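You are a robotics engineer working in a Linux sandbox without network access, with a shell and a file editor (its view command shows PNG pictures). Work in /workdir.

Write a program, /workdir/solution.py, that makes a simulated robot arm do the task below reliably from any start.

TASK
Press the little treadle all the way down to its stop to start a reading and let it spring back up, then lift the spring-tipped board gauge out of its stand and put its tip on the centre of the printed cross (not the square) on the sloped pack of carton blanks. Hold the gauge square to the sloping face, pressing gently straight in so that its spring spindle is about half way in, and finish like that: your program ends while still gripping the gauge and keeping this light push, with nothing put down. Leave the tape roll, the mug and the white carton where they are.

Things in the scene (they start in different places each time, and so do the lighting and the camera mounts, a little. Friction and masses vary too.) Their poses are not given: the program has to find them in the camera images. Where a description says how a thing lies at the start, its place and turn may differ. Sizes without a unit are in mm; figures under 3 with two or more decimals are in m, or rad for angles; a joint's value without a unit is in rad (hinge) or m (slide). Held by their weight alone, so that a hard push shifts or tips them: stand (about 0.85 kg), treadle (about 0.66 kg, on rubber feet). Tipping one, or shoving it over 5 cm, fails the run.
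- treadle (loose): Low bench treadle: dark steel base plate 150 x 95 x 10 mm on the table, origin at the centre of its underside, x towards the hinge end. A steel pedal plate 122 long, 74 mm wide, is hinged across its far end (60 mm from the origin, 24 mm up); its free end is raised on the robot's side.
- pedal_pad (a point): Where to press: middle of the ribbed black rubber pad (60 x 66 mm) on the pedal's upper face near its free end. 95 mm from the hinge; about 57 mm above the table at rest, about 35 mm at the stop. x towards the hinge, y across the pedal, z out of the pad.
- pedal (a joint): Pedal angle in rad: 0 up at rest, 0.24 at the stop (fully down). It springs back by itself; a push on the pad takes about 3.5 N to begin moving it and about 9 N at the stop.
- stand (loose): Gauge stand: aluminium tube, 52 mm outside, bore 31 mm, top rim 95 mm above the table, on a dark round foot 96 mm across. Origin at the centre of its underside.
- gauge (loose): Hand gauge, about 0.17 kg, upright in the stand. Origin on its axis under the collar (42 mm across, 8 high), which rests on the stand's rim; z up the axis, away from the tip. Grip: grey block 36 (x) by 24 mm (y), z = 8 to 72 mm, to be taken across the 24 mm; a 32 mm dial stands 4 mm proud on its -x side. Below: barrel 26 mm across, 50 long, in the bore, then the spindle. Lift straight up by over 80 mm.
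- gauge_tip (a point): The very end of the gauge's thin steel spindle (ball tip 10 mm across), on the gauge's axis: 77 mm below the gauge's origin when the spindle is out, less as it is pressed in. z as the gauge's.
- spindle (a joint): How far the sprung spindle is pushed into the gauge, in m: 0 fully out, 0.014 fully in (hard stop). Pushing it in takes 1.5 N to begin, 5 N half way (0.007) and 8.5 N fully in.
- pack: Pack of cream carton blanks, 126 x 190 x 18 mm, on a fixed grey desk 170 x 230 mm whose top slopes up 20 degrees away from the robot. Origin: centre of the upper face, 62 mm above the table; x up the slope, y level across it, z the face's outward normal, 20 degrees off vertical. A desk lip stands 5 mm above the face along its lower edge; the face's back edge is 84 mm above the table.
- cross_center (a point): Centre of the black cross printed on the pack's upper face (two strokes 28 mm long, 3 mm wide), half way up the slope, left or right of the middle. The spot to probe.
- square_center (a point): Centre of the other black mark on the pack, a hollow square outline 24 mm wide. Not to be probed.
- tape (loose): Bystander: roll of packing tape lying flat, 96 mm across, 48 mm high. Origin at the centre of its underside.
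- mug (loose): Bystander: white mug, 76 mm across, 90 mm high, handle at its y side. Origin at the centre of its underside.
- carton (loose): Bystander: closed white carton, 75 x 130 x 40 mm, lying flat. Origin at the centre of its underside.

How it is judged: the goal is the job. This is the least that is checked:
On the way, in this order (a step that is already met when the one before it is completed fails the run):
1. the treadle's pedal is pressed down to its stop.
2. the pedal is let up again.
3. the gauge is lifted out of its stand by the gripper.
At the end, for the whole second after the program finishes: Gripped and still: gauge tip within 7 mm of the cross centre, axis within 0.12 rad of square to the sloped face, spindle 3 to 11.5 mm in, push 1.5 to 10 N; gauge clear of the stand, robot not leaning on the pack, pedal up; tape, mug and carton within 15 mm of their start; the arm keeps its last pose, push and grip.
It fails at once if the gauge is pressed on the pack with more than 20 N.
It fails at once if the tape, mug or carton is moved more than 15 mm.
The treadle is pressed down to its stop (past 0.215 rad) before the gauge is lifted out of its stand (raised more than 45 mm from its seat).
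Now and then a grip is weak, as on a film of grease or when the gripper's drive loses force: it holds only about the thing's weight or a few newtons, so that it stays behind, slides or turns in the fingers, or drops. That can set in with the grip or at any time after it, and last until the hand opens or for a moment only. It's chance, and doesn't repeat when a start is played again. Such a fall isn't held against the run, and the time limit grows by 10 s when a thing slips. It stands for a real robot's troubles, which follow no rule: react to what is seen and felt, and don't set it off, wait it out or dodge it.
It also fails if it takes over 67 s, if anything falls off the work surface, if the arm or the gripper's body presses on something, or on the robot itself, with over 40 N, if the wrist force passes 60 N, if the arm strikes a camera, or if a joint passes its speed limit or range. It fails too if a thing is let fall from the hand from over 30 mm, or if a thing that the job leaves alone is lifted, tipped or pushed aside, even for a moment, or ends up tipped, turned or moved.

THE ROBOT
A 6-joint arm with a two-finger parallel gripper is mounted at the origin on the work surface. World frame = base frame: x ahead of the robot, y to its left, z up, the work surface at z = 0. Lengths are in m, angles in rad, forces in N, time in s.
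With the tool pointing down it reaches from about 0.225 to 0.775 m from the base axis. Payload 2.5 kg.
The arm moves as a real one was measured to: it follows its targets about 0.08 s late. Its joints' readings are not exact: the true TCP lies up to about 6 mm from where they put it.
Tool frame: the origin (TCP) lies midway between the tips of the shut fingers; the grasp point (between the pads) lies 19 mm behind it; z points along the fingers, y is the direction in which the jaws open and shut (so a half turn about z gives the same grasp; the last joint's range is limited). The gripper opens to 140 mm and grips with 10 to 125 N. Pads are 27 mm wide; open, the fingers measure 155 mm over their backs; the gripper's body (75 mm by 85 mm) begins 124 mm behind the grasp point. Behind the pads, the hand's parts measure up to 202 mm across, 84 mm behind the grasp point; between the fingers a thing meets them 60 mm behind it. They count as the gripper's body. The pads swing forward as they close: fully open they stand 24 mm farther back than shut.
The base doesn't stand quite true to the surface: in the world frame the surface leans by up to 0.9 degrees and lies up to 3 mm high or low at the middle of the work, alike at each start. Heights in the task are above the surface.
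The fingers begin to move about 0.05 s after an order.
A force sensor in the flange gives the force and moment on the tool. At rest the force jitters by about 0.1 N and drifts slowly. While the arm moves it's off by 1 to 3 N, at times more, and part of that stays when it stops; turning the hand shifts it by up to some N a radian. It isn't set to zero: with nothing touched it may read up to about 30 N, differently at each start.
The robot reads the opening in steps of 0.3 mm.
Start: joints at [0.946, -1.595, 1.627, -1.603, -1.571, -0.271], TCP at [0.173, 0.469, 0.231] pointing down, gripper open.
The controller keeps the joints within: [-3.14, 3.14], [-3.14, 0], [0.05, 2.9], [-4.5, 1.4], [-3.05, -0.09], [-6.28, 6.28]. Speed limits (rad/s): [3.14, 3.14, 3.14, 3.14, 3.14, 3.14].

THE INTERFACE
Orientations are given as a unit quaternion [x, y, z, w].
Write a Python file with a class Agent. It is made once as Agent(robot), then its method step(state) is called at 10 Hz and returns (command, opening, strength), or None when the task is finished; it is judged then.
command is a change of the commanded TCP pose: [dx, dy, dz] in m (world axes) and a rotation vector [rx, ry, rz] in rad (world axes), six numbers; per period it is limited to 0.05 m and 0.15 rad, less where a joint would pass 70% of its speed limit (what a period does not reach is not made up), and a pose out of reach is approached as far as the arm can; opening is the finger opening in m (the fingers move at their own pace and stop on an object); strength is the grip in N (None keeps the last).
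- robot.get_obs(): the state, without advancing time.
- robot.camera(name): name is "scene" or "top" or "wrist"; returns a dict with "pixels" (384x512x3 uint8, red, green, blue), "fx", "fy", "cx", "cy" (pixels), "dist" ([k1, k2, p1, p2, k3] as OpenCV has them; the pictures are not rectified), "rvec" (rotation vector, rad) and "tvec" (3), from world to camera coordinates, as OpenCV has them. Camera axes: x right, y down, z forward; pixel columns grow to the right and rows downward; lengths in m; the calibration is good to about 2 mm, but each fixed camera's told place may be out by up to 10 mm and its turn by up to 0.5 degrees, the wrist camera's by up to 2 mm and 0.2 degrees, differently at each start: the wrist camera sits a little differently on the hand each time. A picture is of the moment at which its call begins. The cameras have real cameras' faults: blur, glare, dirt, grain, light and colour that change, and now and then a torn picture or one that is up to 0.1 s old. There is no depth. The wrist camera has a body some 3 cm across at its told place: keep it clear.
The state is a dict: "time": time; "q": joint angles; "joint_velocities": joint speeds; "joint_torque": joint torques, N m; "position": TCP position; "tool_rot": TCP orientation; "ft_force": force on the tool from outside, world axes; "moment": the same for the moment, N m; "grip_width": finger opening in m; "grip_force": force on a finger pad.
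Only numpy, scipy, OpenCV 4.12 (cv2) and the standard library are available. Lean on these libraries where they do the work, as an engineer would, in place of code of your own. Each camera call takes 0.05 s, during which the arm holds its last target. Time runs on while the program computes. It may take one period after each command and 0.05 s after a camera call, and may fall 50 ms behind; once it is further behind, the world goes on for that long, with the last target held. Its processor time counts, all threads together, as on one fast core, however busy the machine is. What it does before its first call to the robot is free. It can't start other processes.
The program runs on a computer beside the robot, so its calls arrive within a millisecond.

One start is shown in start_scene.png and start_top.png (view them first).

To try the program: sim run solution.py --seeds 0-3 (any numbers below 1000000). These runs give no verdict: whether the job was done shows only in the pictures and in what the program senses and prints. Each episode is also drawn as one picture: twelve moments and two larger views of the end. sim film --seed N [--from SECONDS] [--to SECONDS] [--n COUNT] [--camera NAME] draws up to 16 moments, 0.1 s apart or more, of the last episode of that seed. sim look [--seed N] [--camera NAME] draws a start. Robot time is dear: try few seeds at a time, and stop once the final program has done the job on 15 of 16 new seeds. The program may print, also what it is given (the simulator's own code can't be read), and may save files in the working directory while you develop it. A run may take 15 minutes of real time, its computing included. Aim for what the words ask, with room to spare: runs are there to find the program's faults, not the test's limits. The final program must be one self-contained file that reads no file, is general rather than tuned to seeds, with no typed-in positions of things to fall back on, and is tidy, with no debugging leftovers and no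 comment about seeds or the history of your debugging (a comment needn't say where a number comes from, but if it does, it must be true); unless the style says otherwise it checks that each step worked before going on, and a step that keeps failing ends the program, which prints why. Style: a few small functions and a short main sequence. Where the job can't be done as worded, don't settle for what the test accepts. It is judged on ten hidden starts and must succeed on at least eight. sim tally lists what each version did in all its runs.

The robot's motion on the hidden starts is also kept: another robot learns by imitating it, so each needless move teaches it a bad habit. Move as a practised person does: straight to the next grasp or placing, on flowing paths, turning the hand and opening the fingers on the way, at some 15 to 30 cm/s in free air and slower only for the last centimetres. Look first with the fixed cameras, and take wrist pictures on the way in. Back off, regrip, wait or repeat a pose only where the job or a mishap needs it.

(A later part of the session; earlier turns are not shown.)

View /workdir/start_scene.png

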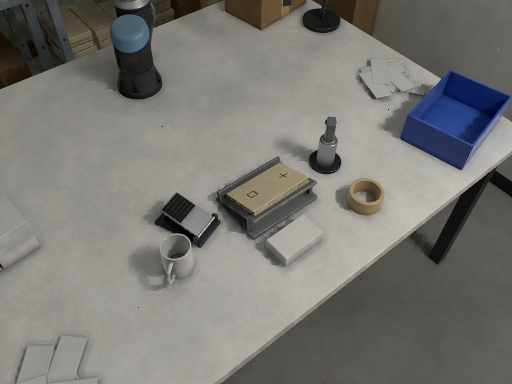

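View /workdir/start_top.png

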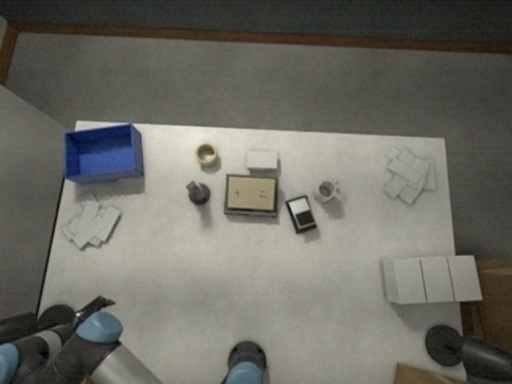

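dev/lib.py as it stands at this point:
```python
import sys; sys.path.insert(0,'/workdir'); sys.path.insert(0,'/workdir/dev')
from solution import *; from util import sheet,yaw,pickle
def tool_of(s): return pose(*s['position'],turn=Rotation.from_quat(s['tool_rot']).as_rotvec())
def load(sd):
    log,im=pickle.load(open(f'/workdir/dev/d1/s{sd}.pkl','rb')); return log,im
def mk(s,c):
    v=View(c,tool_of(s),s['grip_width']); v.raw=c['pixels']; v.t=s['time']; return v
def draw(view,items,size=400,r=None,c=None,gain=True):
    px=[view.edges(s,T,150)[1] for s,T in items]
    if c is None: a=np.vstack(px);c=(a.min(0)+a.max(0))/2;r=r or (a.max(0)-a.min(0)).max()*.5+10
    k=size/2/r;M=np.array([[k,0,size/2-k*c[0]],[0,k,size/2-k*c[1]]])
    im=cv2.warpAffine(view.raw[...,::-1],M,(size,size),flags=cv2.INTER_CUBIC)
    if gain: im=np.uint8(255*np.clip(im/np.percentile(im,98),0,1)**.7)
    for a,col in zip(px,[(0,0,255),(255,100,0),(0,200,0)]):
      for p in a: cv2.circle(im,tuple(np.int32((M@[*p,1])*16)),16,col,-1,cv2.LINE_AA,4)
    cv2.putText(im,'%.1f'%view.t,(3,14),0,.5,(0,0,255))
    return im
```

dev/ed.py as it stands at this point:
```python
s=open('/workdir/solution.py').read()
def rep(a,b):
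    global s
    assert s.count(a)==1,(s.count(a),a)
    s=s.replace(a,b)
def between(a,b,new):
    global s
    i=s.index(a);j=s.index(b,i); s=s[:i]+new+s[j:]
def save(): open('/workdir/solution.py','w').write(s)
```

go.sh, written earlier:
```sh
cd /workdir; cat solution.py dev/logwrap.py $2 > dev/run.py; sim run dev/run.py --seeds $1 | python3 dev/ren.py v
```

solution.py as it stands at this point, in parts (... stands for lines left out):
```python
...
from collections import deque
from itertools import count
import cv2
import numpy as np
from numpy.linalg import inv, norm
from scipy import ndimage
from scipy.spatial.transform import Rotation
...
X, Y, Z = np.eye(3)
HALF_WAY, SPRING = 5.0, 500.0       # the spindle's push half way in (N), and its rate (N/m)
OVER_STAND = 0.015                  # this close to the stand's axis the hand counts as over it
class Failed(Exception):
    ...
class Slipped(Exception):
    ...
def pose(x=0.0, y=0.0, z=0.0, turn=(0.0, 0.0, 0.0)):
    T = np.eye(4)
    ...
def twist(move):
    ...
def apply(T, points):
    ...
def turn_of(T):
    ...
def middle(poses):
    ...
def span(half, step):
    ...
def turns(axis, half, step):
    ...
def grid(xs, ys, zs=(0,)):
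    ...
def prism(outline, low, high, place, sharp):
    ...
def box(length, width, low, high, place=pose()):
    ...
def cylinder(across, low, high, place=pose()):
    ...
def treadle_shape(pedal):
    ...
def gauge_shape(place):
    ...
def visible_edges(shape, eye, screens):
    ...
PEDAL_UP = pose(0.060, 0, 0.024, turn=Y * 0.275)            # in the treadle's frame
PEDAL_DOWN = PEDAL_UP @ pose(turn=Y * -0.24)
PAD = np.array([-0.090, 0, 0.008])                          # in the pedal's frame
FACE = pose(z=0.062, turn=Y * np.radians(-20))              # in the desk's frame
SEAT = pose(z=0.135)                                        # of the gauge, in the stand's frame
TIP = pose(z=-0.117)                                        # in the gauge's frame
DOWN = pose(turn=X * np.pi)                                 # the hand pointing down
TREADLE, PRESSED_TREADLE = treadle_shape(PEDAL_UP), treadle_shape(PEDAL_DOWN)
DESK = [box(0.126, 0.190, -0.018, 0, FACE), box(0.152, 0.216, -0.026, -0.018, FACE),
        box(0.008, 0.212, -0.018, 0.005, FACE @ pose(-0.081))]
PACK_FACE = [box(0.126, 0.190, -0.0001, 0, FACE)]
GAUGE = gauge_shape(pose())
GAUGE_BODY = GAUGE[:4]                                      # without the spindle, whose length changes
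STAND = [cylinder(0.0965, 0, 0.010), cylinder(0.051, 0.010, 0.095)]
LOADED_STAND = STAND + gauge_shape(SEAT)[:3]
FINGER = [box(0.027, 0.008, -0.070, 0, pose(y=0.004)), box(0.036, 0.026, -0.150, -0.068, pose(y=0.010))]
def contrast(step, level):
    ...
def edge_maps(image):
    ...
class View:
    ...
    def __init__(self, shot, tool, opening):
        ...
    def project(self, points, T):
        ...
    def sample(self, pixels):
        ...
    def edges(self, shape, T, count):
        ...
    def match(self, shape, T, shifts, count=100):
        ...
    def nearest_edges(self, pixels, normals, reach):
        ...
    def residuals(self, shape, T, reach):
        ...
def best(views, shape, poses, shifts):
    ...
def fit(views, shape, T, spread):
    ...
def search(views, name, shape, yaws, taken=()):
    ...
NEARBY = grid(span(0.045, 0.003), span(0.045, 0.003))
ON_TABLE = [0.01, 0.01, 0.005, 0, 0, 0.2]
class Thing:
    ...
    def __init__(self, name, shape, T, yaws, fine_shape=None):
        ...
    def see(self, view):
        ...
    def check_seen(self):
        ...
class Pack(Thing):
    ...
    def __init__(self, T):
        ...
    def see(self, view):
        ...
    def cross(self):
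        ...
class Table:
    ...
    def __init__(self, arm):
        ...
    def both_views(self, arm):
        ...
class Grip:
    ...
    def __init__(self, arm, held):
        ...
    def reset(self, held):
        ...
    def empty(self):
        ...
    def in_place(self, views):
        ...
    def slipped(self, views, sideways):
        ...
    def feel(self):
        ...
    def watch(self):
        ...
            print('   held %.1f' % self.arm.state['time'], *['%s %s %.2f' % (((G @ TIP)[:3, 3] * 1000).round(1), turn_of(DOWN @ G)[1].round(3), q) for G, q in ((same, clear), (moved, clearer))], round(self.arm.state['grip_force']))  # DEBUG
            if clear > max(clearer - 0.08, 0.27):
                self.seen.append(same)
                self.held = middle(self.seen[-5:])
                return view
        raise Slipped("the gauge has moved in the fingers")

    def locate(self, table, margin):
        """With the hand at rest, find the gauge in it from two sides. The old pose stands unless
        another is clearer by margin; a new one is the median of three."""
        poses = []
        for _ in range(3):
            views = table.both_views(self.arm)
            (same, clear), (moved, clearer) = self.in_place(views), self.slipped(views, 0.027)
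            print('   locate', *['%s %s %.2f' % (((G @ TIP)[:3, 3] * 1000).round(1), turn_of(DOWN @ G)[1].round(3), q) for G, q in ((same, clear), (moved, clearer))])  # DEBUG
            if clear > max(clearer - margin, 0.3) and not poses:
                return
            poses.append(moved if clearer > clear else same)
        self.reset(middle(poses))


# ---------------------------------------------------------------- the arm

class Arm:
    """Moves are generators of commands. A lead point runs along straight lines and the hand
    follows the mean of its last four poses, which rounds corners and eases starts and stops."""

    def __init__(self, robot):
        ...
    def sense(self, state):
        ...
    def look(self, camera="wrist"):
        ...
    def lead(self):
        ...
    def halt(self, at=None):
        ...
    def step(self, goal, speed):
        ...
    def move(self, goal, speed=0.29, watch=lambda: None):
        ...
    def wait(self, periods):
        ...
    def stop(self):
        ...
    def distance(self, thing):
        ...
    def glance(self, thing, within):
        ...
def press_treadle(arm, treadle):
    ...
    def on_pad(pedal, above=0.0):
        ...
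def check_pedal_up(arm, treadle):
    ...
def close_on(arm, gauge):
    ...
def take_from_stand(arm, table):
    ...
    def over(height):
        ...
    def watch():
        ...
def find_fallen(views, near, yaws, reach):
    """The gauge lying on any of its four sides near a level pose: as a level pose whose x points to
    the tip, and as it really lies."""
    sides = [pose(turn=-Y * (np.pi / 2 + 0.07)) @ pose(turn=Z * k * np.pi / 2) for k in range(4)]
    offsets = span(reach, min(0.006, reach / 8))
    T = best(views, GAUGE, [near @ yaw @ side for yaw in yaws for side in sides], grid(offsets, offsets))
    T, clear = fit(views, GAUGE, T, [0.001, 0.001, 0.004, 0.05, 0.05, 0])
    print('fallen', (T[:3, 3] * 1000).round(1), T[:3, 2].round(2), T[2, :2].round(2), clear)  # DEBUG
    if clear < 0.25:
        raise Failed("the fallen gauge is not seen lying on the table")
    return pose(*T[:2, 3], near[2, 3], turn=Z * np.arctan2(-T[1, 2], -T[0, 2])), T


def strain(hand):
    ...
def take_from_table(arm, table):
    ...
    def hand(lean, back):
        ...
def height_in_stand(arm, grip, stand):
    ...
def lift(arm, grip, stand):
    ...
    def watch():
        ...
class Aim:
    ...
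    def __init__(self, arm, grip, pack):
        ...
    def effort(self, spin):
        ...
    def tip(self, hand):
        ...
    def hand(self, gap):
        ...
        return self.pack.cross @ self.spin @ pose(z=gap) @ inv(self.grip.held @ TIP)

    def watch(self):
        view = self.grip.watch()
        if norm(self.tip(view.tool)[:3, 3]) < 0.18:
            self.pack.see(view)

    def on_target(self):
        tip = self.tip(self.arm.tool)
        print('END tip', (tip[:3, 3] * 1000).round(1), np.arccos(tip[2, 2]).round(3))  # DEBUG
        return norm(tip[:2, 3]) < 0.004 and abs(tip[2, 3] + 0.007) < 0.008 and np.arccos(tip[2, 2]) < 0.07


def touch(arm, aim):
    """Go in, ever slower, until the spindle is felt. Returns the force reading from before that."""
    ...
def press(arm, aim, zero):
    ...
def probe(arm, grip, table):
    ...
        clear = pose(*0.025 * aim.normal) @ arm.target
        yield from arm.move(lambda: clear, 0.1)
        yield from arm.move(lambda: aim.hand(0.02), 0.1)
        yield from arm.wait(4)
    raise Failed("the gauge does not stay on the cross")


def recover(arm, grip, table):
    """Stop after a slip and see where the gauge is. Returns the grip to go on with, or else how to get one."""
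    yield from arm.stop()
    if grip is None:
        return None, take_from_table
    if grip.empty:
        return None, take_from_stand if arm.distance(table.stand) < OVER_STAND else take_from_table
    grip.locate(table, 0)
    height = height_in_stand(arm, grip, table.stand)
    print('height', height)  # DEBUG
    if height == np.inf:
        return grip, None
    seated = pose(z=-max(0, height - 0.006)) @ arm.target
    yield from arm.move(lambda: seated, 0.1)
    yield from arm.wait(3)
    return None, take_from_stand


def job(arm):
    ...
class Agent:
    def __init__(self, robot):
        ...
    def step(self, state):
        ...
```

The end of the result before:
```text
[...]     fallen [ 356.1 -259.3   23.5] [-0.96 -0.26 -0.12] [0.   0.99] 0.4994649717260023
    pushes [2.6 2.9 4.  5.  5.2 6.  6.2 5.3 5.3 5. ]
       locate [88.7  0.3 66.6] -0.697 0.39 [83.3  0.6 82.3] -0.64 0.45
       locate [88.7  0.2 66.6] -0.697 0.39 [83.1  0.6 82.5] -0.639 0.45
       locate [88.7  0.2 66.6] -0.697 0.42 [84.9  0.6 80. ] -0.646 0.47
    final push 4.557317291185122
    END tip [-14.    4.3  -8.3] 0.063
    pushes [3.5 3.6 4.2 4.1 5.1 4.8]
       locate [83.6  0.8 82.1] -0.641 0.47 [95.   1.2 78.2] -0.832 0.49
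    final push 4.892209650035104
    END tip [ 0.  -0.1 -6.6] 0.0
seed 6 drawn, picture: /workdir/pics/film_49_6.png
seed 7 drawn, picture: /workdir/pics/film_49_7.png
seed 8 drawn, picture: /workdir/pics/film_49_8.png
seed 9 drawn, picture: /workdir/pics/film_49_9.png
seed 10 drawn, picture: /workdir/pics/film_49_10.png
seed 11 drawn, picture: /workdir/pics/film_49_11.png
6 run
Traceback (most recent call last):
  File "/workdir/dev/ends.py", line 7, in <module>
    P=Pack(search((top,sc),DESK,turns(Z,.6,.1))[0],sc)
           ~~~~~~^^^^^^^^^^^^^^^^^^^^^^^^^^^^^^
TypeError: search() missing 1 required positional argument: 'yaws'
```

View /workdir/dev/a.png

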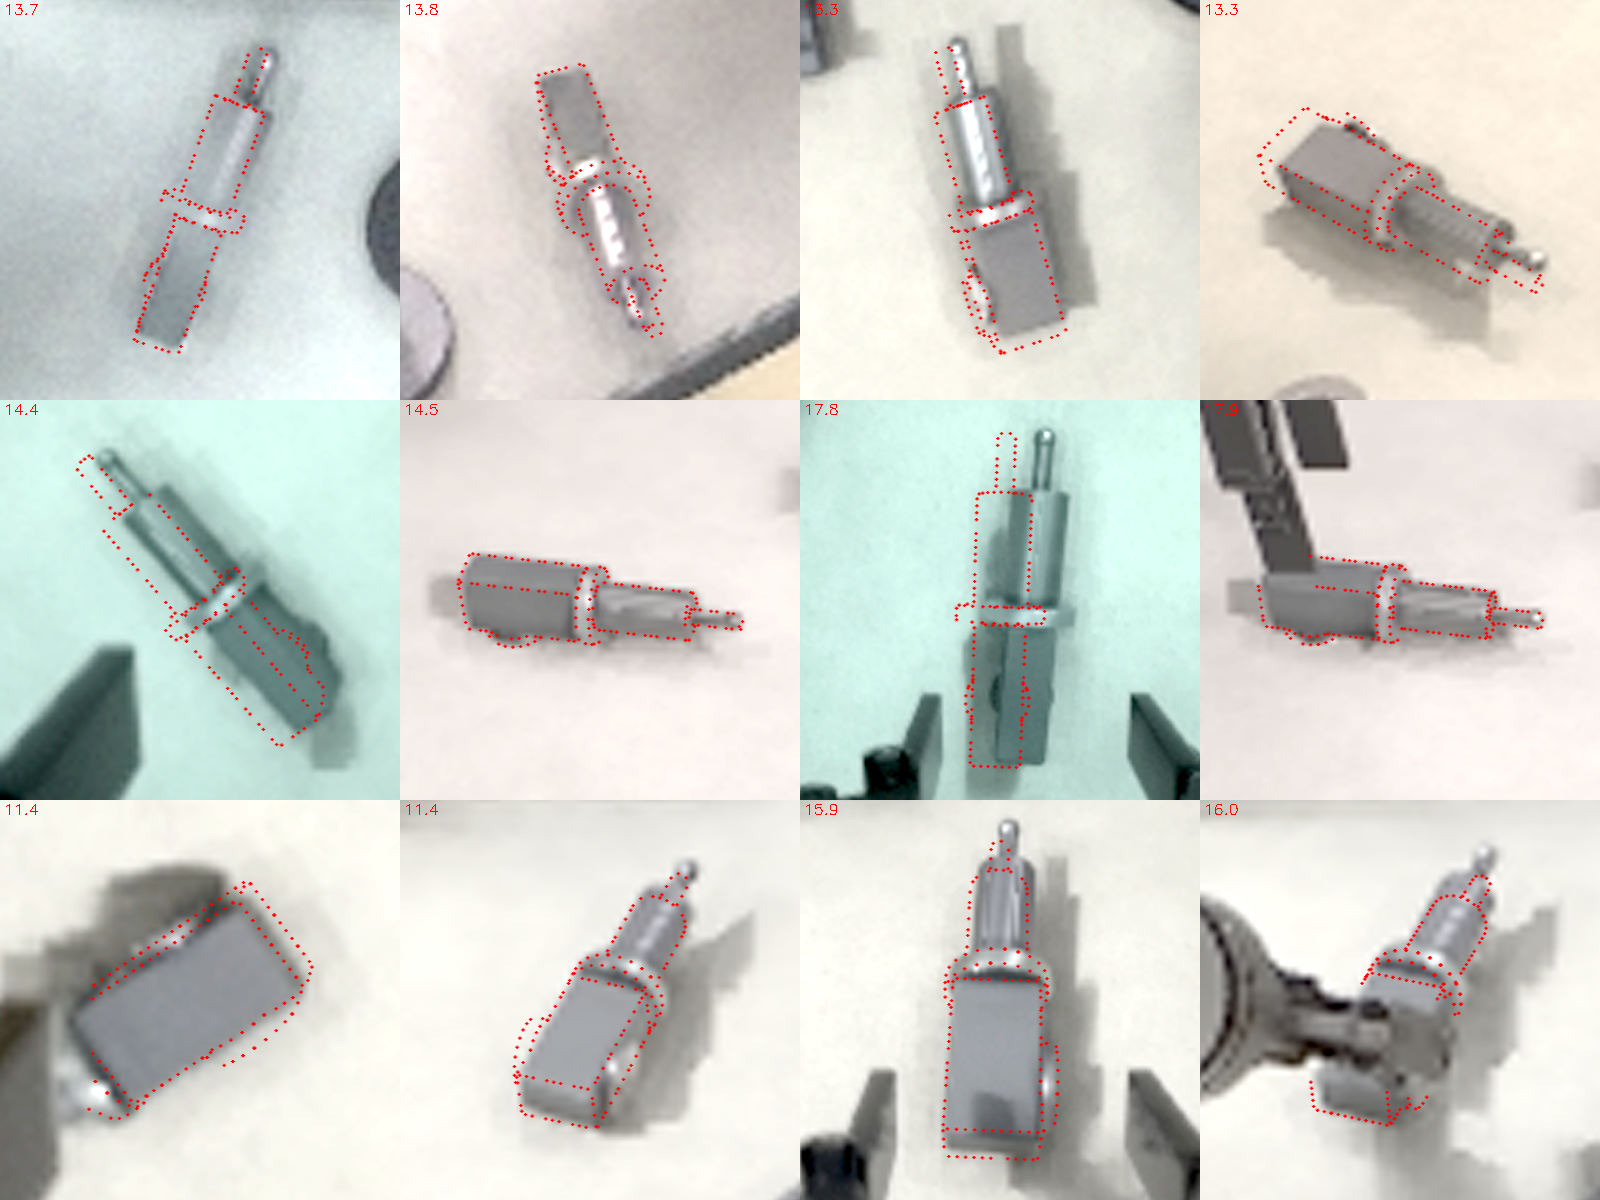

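```bash
cd /workdir; cat > dev/ends.py <<'E'
from lib import *
import io,contextlib
a,b=map(int,sys.argv[1].split('-'));ims=[]
for sd in range(a,b+1):
    log,im=load(sd)
    top,sc=mk(*im[0][1:]),mk(*im[1][1:])
    P=Pack(search((top,sc),'',DESK,turns(Z,.6,.1)))
    with contextlib.redirect_stdout(io.StringIO()):
        for n,s,c in im:
            if n=='wrist' and norm(s['position'][:2]-P.pose[:2,3])<.14 and s['position'][2]>.13: P.see(mk(s,c))
    D=fit([sc],DESK,best([sc],DESK,[P.pose],NEARBY),[.01,.01,0,0,0,0])[0]
    v=mk(*im[-1][1:]); v.from_world=v.from_world@pose(*(D-P.pose)[:3,3]); v.raw=np.uint8(np.mean([x[2]['pixels'] for x in im[-3:]],0)); v.t=sd
    i=draw(v,[],400,26,c:=v.project(np.array([[0,0,.03]]),P.cross)[0])
    for z in np.arange(.03,.1,.01): cv2.circle(i,tuple(np.int32((v.project(np.array([[0,0,z]]),P.cross)[0]-c)*200/26+200)),1,(0,0,255),-1)
    ims.append(i)
sheet(ims,4,'dev/a.png')
E
python3 dev/ends.py 6-11 && echo ok
```

View /workdir/dev/a.png

View /workdir/pics/film_49_11.png

```text
ok
```

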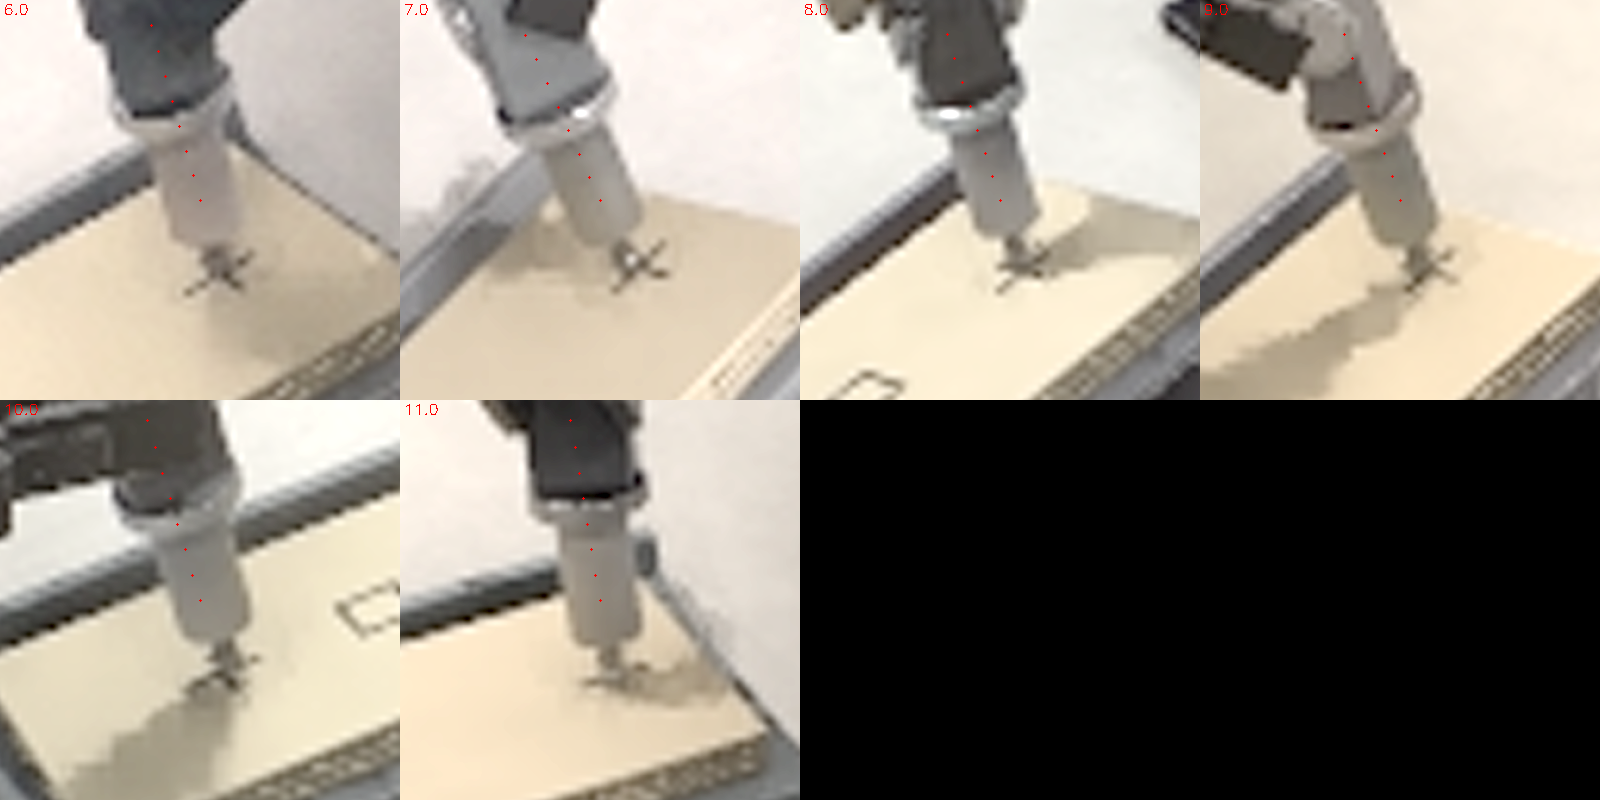

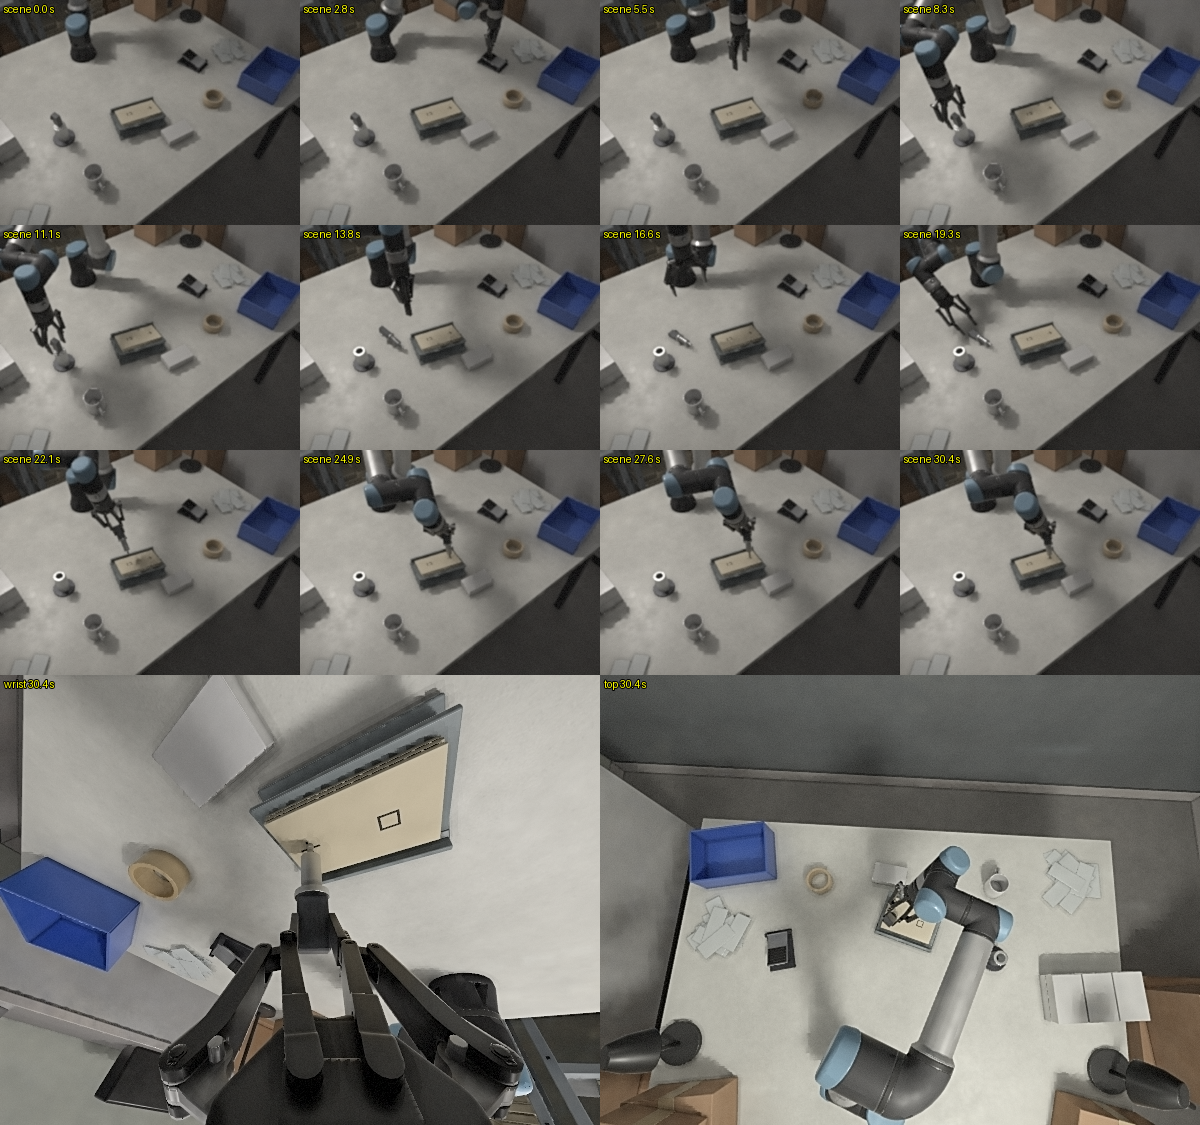

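```bash
cd /workdir/dev; python3 - <<'E'
from ed import *
between("    def locate(self","# ---------------------------------------------------------------- the arm",'''    def locate(self, table, margin=0.0, doubt=lambda held: 0.0):
        """With the hand at rest, find the gauge in it from two sides. A pose counts by how clearly it is
        seen, less doubt(pose). The old pose stands unless beaten by margin; a new one is the median of three."""
        poses = []
        for _ in range(3):
            views = table.both_views(self.arm)
            (same, clear), (moved, clearer) = self.in_place(views), self.slipped(views, 0.027)
            gain = clearer - doubt(moved) - clear + doubt(same)
            print('   locate', *['%s %s %.2f' % (((G @ TIP)[:3, 3] * 1000).round(1), turn_of(DOWN @ G)[1].round(3), q) for G, q in ((same, clear), (moved, clearer))], 'gain %.3f' % gain)  # DEBUG
            if gain < margin and clear > 0.3 and not poses:
                return
            poses.append(moved if gain > 0 else same)
        self.reset(middle(poses))


''')
rep('''    def on_target(self):
        tip = self.tip(self.arm.tool)
''','''    def depth_error(self, held):
        """With the spindle felt to be half way in: how far from the face that pose in the hand puts the tip."""
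        return abs((inv(self.pack.cross) @ self.arm.tool @ held @ TIP)[2, 3] + 0.007)

    def on_target(self, table):
        self.grip.locate(table, 0.045, lambda held: 12 * self.depth_error(held))
        tip = self.tip(self.arm.tool)
''')
rep("abs(tip[2, 3] + 0.007) < 0.008 and np.arccos(tip[2, 2]) < 0.07","np.arccos(tip[2, 2]) < 0.07 and self.depth_error(self.grip.held) < 0.008")
between("def probe","def recover",'''def back_off(arm, aim):
    yield from arm.stop()
    clear = pose(*0.025 * aim.normal) @ arm.target
    yield from arm.move(lambda: clear, 0.1)
    yield from arm.move(lambda: aim.hand(0.02), 0.1)
    yield from arm.wait(4)


def probe(arm, grip, table):
    """Carry the gauge to the cross and press it on; back off and aim again if it is not on target."""
    aim = Aim(arm, grip, table.pack)
    yield from arm.move(lambda: aim.hand(0.055), watch=aim.watch)
    if not table.pack.crosses:
        raise Failed("the cross is not seen on the pack")
    for attempt in range(4):
        if attempt:
            yield from back_off(arm, aim)
        zero = yield from touch(arm, aim)
        yield from press(arm, aim, zero)
        if aim.on_target(table):
            print('final push', (arm.force - zero) @ aim.normal)  # DEBUG
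            if abs((arm.force - zero) @ aim.normal - HALF_WAY) > 1:
                yield from press(arm, aim, zero)
            return
    raise Failed("the gauge does not stay on the cross")


''')
rep("grip.locate(table, 0)","grip.locate(table)")
rep("[0.001, 0.001, 0.004, 0.05, 0.05, 0]","[0.003, 0.003, 0.004, 0.05, 0.05, 0]")
save()
E
cat > slack.py <<'E'

_A2 = Agent
class Agent(_A2):
    tg = None
    def step(s, st):
        c = _A2.step(s, st)
        if s.tg is None and st['grip_force'] > 40 and st['position'][2] > 0.15 and st['grip_width'] > .02:
            r = np.random.default_rng()
            s.tg = st['time'] + r.uniform(0.1, 3.2); s.d = r.choice([.12, .22, .22]); s.w = r.choice([.0245, .025, .026]); print('SLACK AT', s.tg, s.d, s.w)
        if c is not None and s.tg is not None and s.tg < st['time'] < s.tg + s.d: c = (c[0], s.w, c[2]); print('slack', st['time'], st['grip_force'], st['grip_width'])
        return c
E
cd ..; bash dev/go.sh 12-17 dev/slack.py | grep -v -E '^    (treadle|gauge|pack|   cross|stand|up/|stop at)' | cut -c1-130; python3 dev/ends.py 12-17
```

View /workdir/dev/a.png

```text
seed 12: ran (17.91 s, 2.36 s of it while the program computed)
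  peaks (forces smoothed over 0.04 s; joint_speed as a share of its limit): {'wrist_N': 19.07, 'joint_speed': 0.32}
  printed:
       held 10.2 [-1.8  0.  88.7] 0.008 0.53 [-5.  -0.1 86. ] 0.043 0.56 58
       held 10.5 [-1.   0.1 88.6] 0.003 0.54 [-5.5  0.1 87.5] 0.04 0.53 58
    SLACK AT 12.510170053475239 0.22 0.026
       held 10.8 [-1.9  0.2 88.7] 0.009 0.54 [-3.3  0.  86.7] 0.026 0.54 58
       held 11.1 [-1.8 -0.1 88.5] 0.008 0.53 [-3.2 -0.1 86.3] 0.026 0.54 58
       held 11.3 [-1.4 -0.1 88.7] 0.003 0.48 [-2.1 -0.2 87.7] 0.014 0.49 58
       held 11.6 [-2.1  0.1 88.8] 0.009 0.54 [-3.5 -0.1 87. ] 0.028 0.55 58
       held 11.8 [-2.1  0.1 88.9] 0.009 0.48 [-3.6 -0.1 87. ] 0.029 0.50 58
       held 12.1 [-2.1  0.3 88.9] 0.01 0.51 [-3.   0.1 87.6] 0.023 0.52 58
       held 12.3 [-2.1  0.4 88.8] 0.009 0.52 [-3.9  0.2 87.3] 0.028 0.53 58
       held 12.6 [-2.2  0.1 88.7] 0.009 0.56 [-3.1  0.  87.5] 0.021 0.58 58
    slack 12.5833 58.430081605911255 0.023351999999999998
       held 12.8 [-0.8 -0.7 89.1] 0.0 0.32 [-12.5  -0.5 103.8] 0.088 0.48 61
       held 12.9 [-0.9 -0.7 89.1] 0.0 0.35 [-11.6  -0.5 104.2] 0.08 0.50 61
    At 12.9 s the gauge has moved in the fingers.
       locate [-1.4 -0.4 89.2] -0.003 0.31 [-1.490e+01  1.000e-01  1.112e+02] 0.081 0.51 gain 0.206
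       locate [-1.5 -0.6 89.2] -0.003 0.29 [-14.7  -0.3 109.9] 0.084 0.51 gain 0.214
       locate [-1.5 -0.5 89.3] -0.002 0.31 [-1.480e+01  1.000e-01  1.113e+02] 0.079 0.52 gain 0.208
    height inf
       held 14.1 [-1.370e+01 -1.000e-01  1.111e+02] 0.075 0.52 [-1.340e+01 -1.000e-01  1.121e+02] 0.07 0.52 61
       held 14.4 [-1.39e+01  1.00e-01  1.11e+02] 0.076 0.50 [-1.320e+01 -1.000e-01  1.106e+02] 0.072 0.51 61
       held 14.7 [-13.9   0.2 111.1] 0.075 0.51 [-13.   -0.2 110.5] 0.07 0.52 61
       held 14.9 [-1.400e+01  1.000e-01  1.111e+02] 0.075 0.51 [-13.1  -0.  110.8] 0.07 0.52 61
       held 15.2 [-14.   -0.  111.1] 0.076 0.51 [-13.2  -0.2 110.7] 0.071 0.52 61
    pushes [4.3 4.8 5.3 5.1]
       locate [-1.320e+01 -1.000e-01  1.104e+02] 0.073 0.41 [-10.7  -0.2 107.6] 0.063 0.43 gain -0.021
    END tip [ 0.2  0.1 -7.3] 0.001
    final push 5.105335704522915
seed 13: ran (18.08 s, 2.03 s of it while the program computed)
  peaks (forces smoothed over 0.04 s; joint_speed as a share of its limit): {'wrist_N': 19.86, 'joint_speed': 0.25}
  printed:
       held 9.8 [-0.6  1.2 87.1] -0.001 0.48 [-11.8   1.   83.1] 0.096 0.45 58
       held 10.0 [ 0.3  0.7 88.9] 0.009 0.52 [-0.8  1.  92.6] 0.004 0.54 58
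    SLACK AT 11.988912603003532 0.12 0.0245
       held 10.3 [-1.1  1.2 87. ] 0.002 0.47 [-11.8   1.   82.9] 0.097 0.43 58
       held 10.6 [-0.9  1.2 86.9] 0.001 0.48 [-7.3  1.  83.9] 0.058 0.41 58
       held 10.8 [-0.4  1.3 86.8] -0.003 0.46 [ 0.2  1.2 85.3] -0.001 0.48 59
       held 11.1 [-0.6  1.3 86.9] -0.002 0.50 [-0.6  1.2 86.2] 0.002 0.51 59
       held 11.3 [-0.6  1.3 87. ] -0.002 0.49 [-0.5  1.3 86.2] 0.001 0.49 59
       held 11.6 [-0.8  1.2 87.3] -0.002 0.47 [-2.7  1.2 86.5] 0.015 0.47 59
       held 11.8 [-0.7  1.3 87.2] -0.003 0.50 [-0.4  1.3 86.8] -0.002 0.51 59
       held 12.1 [-0.3  1.2 87.2] -0.005 0.51 [-0.3  1.3 86.9] -0.003 0.51 59
    slack 12.0667 58.53975713253021 0.023351999999999998
    pushes [3.7 3.8 5.2 4.5 4.5]
       locate [-0.8  0.2 87.7] 0.003 0.32 [-17.2   1.6 123. ] 0.026 0.53 gain 0.628
       locate [-1.1  0.4 87.7] 0.007 0.33 [-17.3   1.6 122.9] 0.027 0.55 gain 0.641
       locate [-0.8  0.3 87.7] 0.002 0.33 [-17.5   1.6 122.9] 0.029 0.54 gain 0.630
    END tip [-16.7  -3.6  -6.4] 0.029
       held 14.5 [-16.8   1.7 122.9] 0.024 0.50 [-15.8   1.8 124.8] 0.009 0.49 59
       held 14.7 [-16.7   1.6 122.9] 0.024 0.49 [-16.    1.6 123.3] 0.017 0.50 59
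       held 15.0 [-16.8   1.8 123. ] 0.025 0.48 [-19.4   2.2 122.5] 0.045 0.44 59
       held 15.3 [-16.9   1.6 123. ] 0.026 0.48 [-13.9   1.6 124.6] -0.004 0.48 59
    pushes [3.  4.  4.2 4.9 5.2]
       locate [-16.6   1.2 123. ] 0.021 0.52 [-14.7   1.3 123.2] 0.006 0.53 gain 0.006
    END tip [ 0.2  0.  -8.4] 0.0
    final push 5.229191563594773
seed 14: ran (28.39 s, 3.94 s of it while the program computed)
  peaks (forces smoothed over 0.04 s; joint_speed as a share of its limit): {'wrist_N': 16.24, 'joint_speed': 0.58}
  printed:
       held 10.9 [-0.1  0.9 88.6] -0.003 0.49 [ 4.4  0.7 88.2] -0.034 0.50 58
       held 11.2 [ 1.2  0.7 88.4] -0.01 0.49 [ 2.   0.6 88. ] -0.016 0.51 58
    SLACK AT 12.945803944049782 0.22 0.0245
       held 11.4 [ 1.2  0.4 89. ] -0.001 0.32 [-6.2  0.5 98.2] 0.056 0.46 58
       held 11.5 [-0.1  0.8 88.6] -0.002 0.45 [-5.6  0.5 85.6] 0.051 0.47 58
       held 11.8 [-0.2  0.9 88.6] -0.002 0.45 [-2.   0.9 87.8] 0.015 0.46 58
       held 12.0 [-0.1  0.8 88.7] -0.003 0.49 [ 0.1  0.8 88.5] -0.005 0.51 58
       held 12.2 [-0.4  0.9 88.7] -0.002 0.49 [-0.2  0.9 88.5] -0.002 0.51 58
       held 12.5 [-0.1  0.9 88.5] -0.002 0.51 [ 0.   0.9 88.2] -0.003 0.51 58
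       held 12.8 [ 0.   1.  88.5] -0.003 0.47 [ 0.7  0.9 88. ] -0.007 0.47 58
       held 13.0 [ 0.1  0.9 88.5] -0.004 0.45 [ 5.   0.9 89.4] -0.045 0.44 58
    slack 13.0 58.459927439689636 0.023351999999999998
    slack 13.15 0.0 0.024464
       held 13.2 [ 1.2 -0.1 89.4] 0.002 0.30 [-6.3  0.  92.4] 0.046 0.32 0
    At 13.4 s the gauge has left the fingers.
    fallen [323.4 -47.   28.2] [ 0.91  0.4  -0.12] [ 0.   -0.99] 0.5406275073329759
    fallen [319.3 -42.5  23.1] [ 0.91  0.4  -0.07] [ 0. -1.] 0.5012456860717268
       held 21.6 [81.2  0.2 71.9] -0.66 0.46 [76.5  0.2 78.3] -0.613 0.46 60
       held 21.9 [81.4  0.2 71.1] -0.662 0.51 [81.5  0.2 74.8] -0.649 0.47 60
       held 22.2 [81.6  0.2 70.6] -0.663 0.52 [81.7  0.2 74.3] -0.649 0.48 59
       held 22.5 [81.2  0.3 71.2] -0.661 0.49 [82.5  0.2 69.4] -0.675 0.51 59
       held 22.8 [80.5  2.  72.5] -0.658 0.35 [89.8  1.9 69.8] -0.707 0.54 59
       held 22.8 [81.6  0.2 70.7] -0.662 0.47 [82.2  0.3 74. ] -0.659 0.43 59
       held 23.1 [81.9  0.2 70.7] -0.662 0.47 [81.5  0.3 77. ] -0.635 0.46 59
       held 23.4 [82.   0.1 70.6] -0.663 0.53 [81.7  0.2 76.5] -0.639 0.52 59
       held 23.7 [81.9  0.1 71.1] -0.662 0.50 [82.   0.2 76.4] -0.643 0.52 59
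       held 24.0 [81.4  0.1 71. ] -0.662 0.49 [84.   0.1 74.1] -0.657 0.47 59
       held 24.2 [82.   0.1 70.6] -0.663 0.52 [80.8  0.3 76.1] -0.644 0.51 59
       held 24.5 [81.8  0.3 70.4] -0.663 0.48 [83.1  0.3 75.8] -0.647 0.44 59
       held 24.8 [82.1  0.1 70.1] -0.664 0.46 [81.8  0.2 74.1] -0.653 0.43 60
       held 25.1 [82.   0.1 70.2] -0.664 0.46 [81.6  0.3 74.4] -0.652 0.45 60
       held 25.3 [82.   0.2 70.1] -0.664 0.47 [82.6  0.3 74.2] -0.664 0.48 60
    pushes [3.6 4.  4.4 4.8 5. ]
       locate [81.1  0.4 72.7] -0.66 0.42 [86.2  0.5 73. ] -0.718 0.50 gain 0.089
       locate [81.   0.4 73.1] -0.66 0.41 [85.4  0.4 73.9] -0.709 0.50 gain 0.091
       locate [81.   0.4 73. ] -0.66 0.42 [85.5  0.4 73.9] -0.71 0.50 gain 0.089
    END tip [ 0.5  0.5 -8.7] 0.06
    final push 4.766378572849197
seed 15: ran (16.42 s, 2.62 s of it while the program computed)
  peaks (forces smoothed over 0.04 s; joint_speed as a share of its limit): {'wrist_N': 21.81, 'joint_speed': 0.2}
  printed:
       held 9.9 [-1.1 -1.9 88.6] 0.0 0.35 [-40.4  -2.1  67.8] 0.361 0.19 58
       held 10.2 [-0.  -1.7 88.5] -0.007 0.37 [-46.1  -2.5  63.8] 0.389 0.23 58
    SLACK AT 13.430035970443774 0.12 0.026
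       held 10.5 [-0.9 -1.7 88.7] -0.002 0.33 [-7.3 -2.  85.5] 0.059 0.36 58
       held 10.8 [-1.2 -1.7 88.7] -0.0 0.33 [-7.3 -2.  85.9] 0.056 0.35 58
       held 11.1 [-0.6 -1.3 88.7] -0.004 0.33 [-46.8  -2.4  65.5] 0.411 0.30 58
       held 11.3 [-0.6 -1.3 88.5] -0.003 0.37 [-0.4 -1.7 89.4] -0.009 0.38 58
       held 11.6 [-0.6 -1.3 88.5] -0.003 0.37 [-0.3 -1.7 89.2] -0.009 0.39 58
       held 11.8 [-0.8 -1.4 88.6] -0.002 0.37 [-45.9  -2.4  66.3] 0.402 0.29 58
       held 12.1 [-0.8 -1.4 88.7] -0.003 0.37 [-45.9  -2.3  66.3] 0.402 0.26 58
       held 12.2 [-0.8 -1.3 88.6] -0.003 0.37 [-0.8 -1.8 89.9] -0.008 0.39 58
       held 12.5 [ 0.2  0.2 89. ] 0.0 0.24 [-6.  -0.1 82.1] 0.038 0.37 58
       held 12.6 [ 0.1 -1.3 88.4] -0.008 0.38 [ 1.7 -1.7 90.2] -0.029 0.40 58
       held 12.9 [-0.6 -1.2 88.5] -0.004 0.38 [ 2.1 -1.8 89.8] -0.031 0.39 58
       held 13.1 [-0.6 -1.1 88.6] -0.003 0.37 [-45.9  -2.2 100.3] 0.393 0.27 58
    slack 13.4833 58.47956299781799 0.023351999999999998
    pushes [3.4 4.3 4.8 5.1]
       locate [-1.2  0.2 89. ] 0.007 0.27 [-3.6 -1.6 93.4] -0.057 0.44 gain 0.158
       locate [-1.6  0.6 89.1] 0.006 0.26 [-2.7 -1.4 92.7] -0.06 0.43 gain 0.165
       locate [-1.2  0.2 88.9] 0.008 0.26 [-3.6 -1.6 93.4] -0.058 0.44 gain 0.165
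    END tip [-2.4 -1.3 -9.8] 0.055
    final push 4.98883867798977
seed 16: ran (25.45 s, 3.55 s of it while the program computed)
  peaks (forces smoothed over 0.04 s; joint_speed as a share of its limit): {'wrist_N': 16.87, 'joint_speed': 0.57}
  printed:
       held 8.5 [-0.9 -0.4 87.4] 0.002 0.44 [-3.4 -0.6 85.1] 0.029 0.49 58
       held 8.8 [ 0.4 -0.3 87.2] -0.006 0.42 [11.5 -0.6 99.1] -0.106 0.39 58
    SLACK AT 10.800838338706342 0.22 0.025
       held 9.0 [-1.1 -0.6 87.6] 0.001 0.43 [-6.4 -0.7 84.2] 0.054 0.46 58
       held 9.3 [-0.7 -0.4 87.6] -0.002 0.42 [-12.4  -0.4  91.3] 0.105 0.40 58
       held 9.5 [-0.2 -0.1 87.4] -0.005 0.42 [ 9.1 -0.7 89.8] -0.087 0.38 58
       held 9.8 [-0.5 -0.3 87.5] -0.003 0.43 [-0.3 -0.4 85.9] 0.002 0.45 58
       held 10.1 [-0.7 -0.1 87.6] 0.0 0.34 [-3.9 -0.3 86. ] 0.029 0.35 58
       held 10.2 [-0.6 -0.1 87.4] -0.0 0.43 [-7.4 -0.4 84.2] 0.061 0.44 58
       held 10.5 [-0.6 -0.2 87.4] -0.001 0.43 [-1.4 -0.1 85.4] 0.013 0.45 58
       held 10.7 [ 0.4  0.1 87.1] -0.006 0.45 [-2.4 -0.2 85.1] 0.022 0.47 58
    slack 10.8583 58.395811915397644 0.023351999999999998
    slack 10.9583 0.0 0.025019999999999997
    At 11.2 s the gauge has left the fingers.
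    fallen [ 463.6 -124.6   20.9] [-0.97  0.2  -0.13] [-0.    0.99] 0.3898140563714435
    fallen [ 459.6 -122.7   24.5] [-0.98  0.16 -0.09] [0. 1.] 0.37031128599027663
       held 17.8 [102.7   1.1  38.2] -0.901 0.43 [110.6   0.4  23.7] -1.025 0.48 60
       held 18.0 [102.9   1.1  39.4] -0.9 0.46 [110.7   0.6  23.5] -1.025 0.52 60
       held 18.4 [102.9   0.8  38.4] -0.901 0.43 [111.    0.4  22.2] -1.028 0.52 60
       held 18.4 [102.9   0.8  38.2] -0.901 0.42 [110.7   0.5  22.9] -1.027 0.53 60
    At 18.4 s the gauge has moved in the fingers.
       locate [102.7   0.8  38.9] -0.901 0.34 [102.2   1.7  44.3] -0.932 0.45 gain 0.109
       locate [102.8   0.8  39.1] -0.9 0.34 [102.2   1.7  44.2] -0.932 0.44 gain 0.099
       locate [102.7   0.8  39.1] -0.901 0.34 [102.2   1.7  44.3] -0.932 0.44 gain 0.101
    height inf
       held 19.8 [103.5   1.1  41.6] -0.935 0.50 [103.4   1.1  41.8] -0.934 0.50 60
       held 20.1 [103.2   1.3  41.9] -0.934 0.49 [104.6   1.2  38.5] -0.957 0.50 60
       held 20.3 [103.3   1.3  41.5] -0.934 0.46 [105.5   1.   36.2] -0.966 0.45 60
       held 20.6 [103.6   1.3  41.9] -0.935 0.52 [105.6   1.1  37.1] -0.968 0.52 60
       held 20.8 [103.6   1.2  41.3] -0.936 0.54 [105.4   1.   36.9] -0.967 0.53 60
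       held 21.1 [103.6   1.2  42.1] -0.936 0.59 [105.4   1.   37.7] -0.967 0.61 60
       held 21.3 [103.7   1.1  41.4] -0.937 0.61 [105.5   0.9  37.2] -0.967 0.59 60
       held 21.6 [103.5   1.   43.3] -0.936 0.54 [105.7   0.8  37.8] -0.972 0.57 60
       held 21.7 [103.7   1.1  42.4] -0.937 0.59 [105.7   1.   37.6] -0.971 0.60 60
       held 22.0 [103.7   1.1  42.1] -0.937 0.60 [104.9   1.   39.3] -0.956 0.62 60
       held 22.2 [101.8   1.1  40.3] -0.938 0.59 [103.6   1.   35. ] -0.977 0.62 60
       held 22.5 [103.8   1.1  42.1] -0.937 0.61 [105.8   1.   37.3] -0.972 0.62 60
    pushes [3.6 4.1 3.7 4.4 4.4 4.5 5. ]
       locate [102.2   1.2  45.9] -0.933 0.48 [102.8   1.2  45. ] -0.945 0.49 gain 0.009
    END tip [ 0.2 -0.  -7.5] 0.001
    final push 5.045679053186547
seed 17: ran (24.18 s, 2.48 s of it while the program computed)
  peaks (forces smoothed over 0.04 s; joint_speed as a share of its limit): {'wrist_N': 17.07, 'joint_speed': 0.46}
  printed:
       held 9.4 [-1.4  0.1 86.5] 0.001 0.56 [-3.1 -0.2 84.2] 0.021 0.58 58
       held 9.6 [-0.3 -0.3 86.4] -0.006 0.57 [ 0.  -0.3 84.7] -0.003 0.58 58
    SLACK AT 11.88074232992049 0.22 0.025
       held 9.9 [-1.2 -0.1 86.4] -0.0 0.54 [-1.5 -0.2 85.2] 0.006 0.55 58
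       held 10.1 [-1.3 -0.  86.4] 0.001 0.53 [-2.9 -0.3 84.1] 0.021 0.54 58
       held 10.4 [-0.8  0.3 86.4] -0.002 0.54 [-0.7  0.1 85. ] 0.001 0.54 58
       held 10.6 [-0.9  0.2 86.4] -0.003 0.56 [-0.8  0.1 85.3] -0.0 0.57 59
       held 10.9 [-0.9  0.3 86.5] -0.004 0.56 [-0.8  0.2 85.6] -0.002 0.56 59
       held 11.1 [-0.8  0.2 86.5] -0.005 0.53 [-1.   0.2 85.8] -0.001 0.53 59
       held 11.4 [-0.9 -0.1 86.5] -0.004 0.54 [-0.8 -0.2 85.7] -0.002 0.54 59
       held 11.6 [-1.   0.2 86.5] -0.002 0.56 [-0.8  0.2 85.4] -0.0 0.57 59
       held 11.8 [-0.9  0.2 86.4] -0.003 0.57 [-0.8  0.1 85.4] -0.001 0.58 59
    slack 11.9083 58.53093981742859 0.023351999999999998
       held 12.0 [-2.1 -0.2 88. ] 0.009 0.51 [-3.9  0.  89.5] 0.017 0.55 0
    slack 12.0083 0.004931827570544556 0.025019999999999997
    At 12.3 s the gauge has left the fingers.
    fallen [412.3  67.8  23.7] [-0.9   0.43 -0.06] [ 1. -0.] 0.4740809999255332
    fallen [410.6  72.7  24.3] [-0.91  0.41 -0.04] [1. 0.] 0.6048633259402834
       held 18.4 [94.5  0.3 54.8] -1.016 0.53 [94.9  0.4 54.5] -1.025 0.54 59
       held 18.6 [94.6  0.3 54.6] -1.016 0.54 [95.   0.3 54.3] -1.027 0.54 59
       held 19.0 [94.7  0.4 54.4] -1.015 0.55 [95.4  0.4 53.6] -1.03 0.54 59
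       held 19.2 [94.7  0.4 54.2] -1.015 0.54 [95.3  0.4 53.5] -1.028 0.54 59
       held 19.5 [94.4  0.5 54.7] -1.014 0.55 [94.8  0.5 54.3] -1.023 0.55 59
       held 19.8 [94.6  0.4 54.6] -1.015 0.60 [95.1  0.4 54.1] -1.026 0.60 59
       held 20.1 [94.8  0.4 54.6] -1.015 0.60 [95.8  0.4 53.5] -1.034 0.61 59
       held 20.4 [94.6  0.4 55.5] -1.012 0.61 [95.   0.5 55.3] -1.021 0.62 59
       held 20.6 [94.5  0.5 55.4] -1.012 0.59 [94.8  0.6 55.5] -1.02 0.59 59
       held 20.9 [94.5  0.4 54.6] -1.011 0.56 [94.1  0.5 55.8] -1.006 0.58 59
       held 21.1 [94.5  0.4 54.9] -1.011 0.57 [91.5  0.4 59.2] -0.962 0.57 59
       held 21.4 [94.4  0.4 55. ] -1.01 0.60 [94.   0.4 56. ] -1.004 0.60 59
       held 21.6 [94.4  0.4 54.9] -1.01 0.61 [94.   0.4 55.8] -1.003 0.61 59
    pushes [3.  4.6 5.  5.2]
       locate [94.6  0.5 55.6] -1.011 0.55 [96.2  0.7 55. ] -1.041 0.55 gain 0.001
    END tip [-0.1 -0.  -6.2] 0.0
    final push 5.191500340257332
seed 12 drawn, picture: /workdir/pics/film_55_12.png
seed 13 drawn, picture: /workdir/pics/film_55_13.png
seed 14 drawn, picture: /workdir/pics/film_55_14.png
seed 15 drawn, picture: /workdir/pics/film_55_15.png
seed 16 drawn, picture: /workdir/pics/film_55_16.png
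seed 17 drawn, picture: /workdir/pics/film_55_17.png
6 run
```

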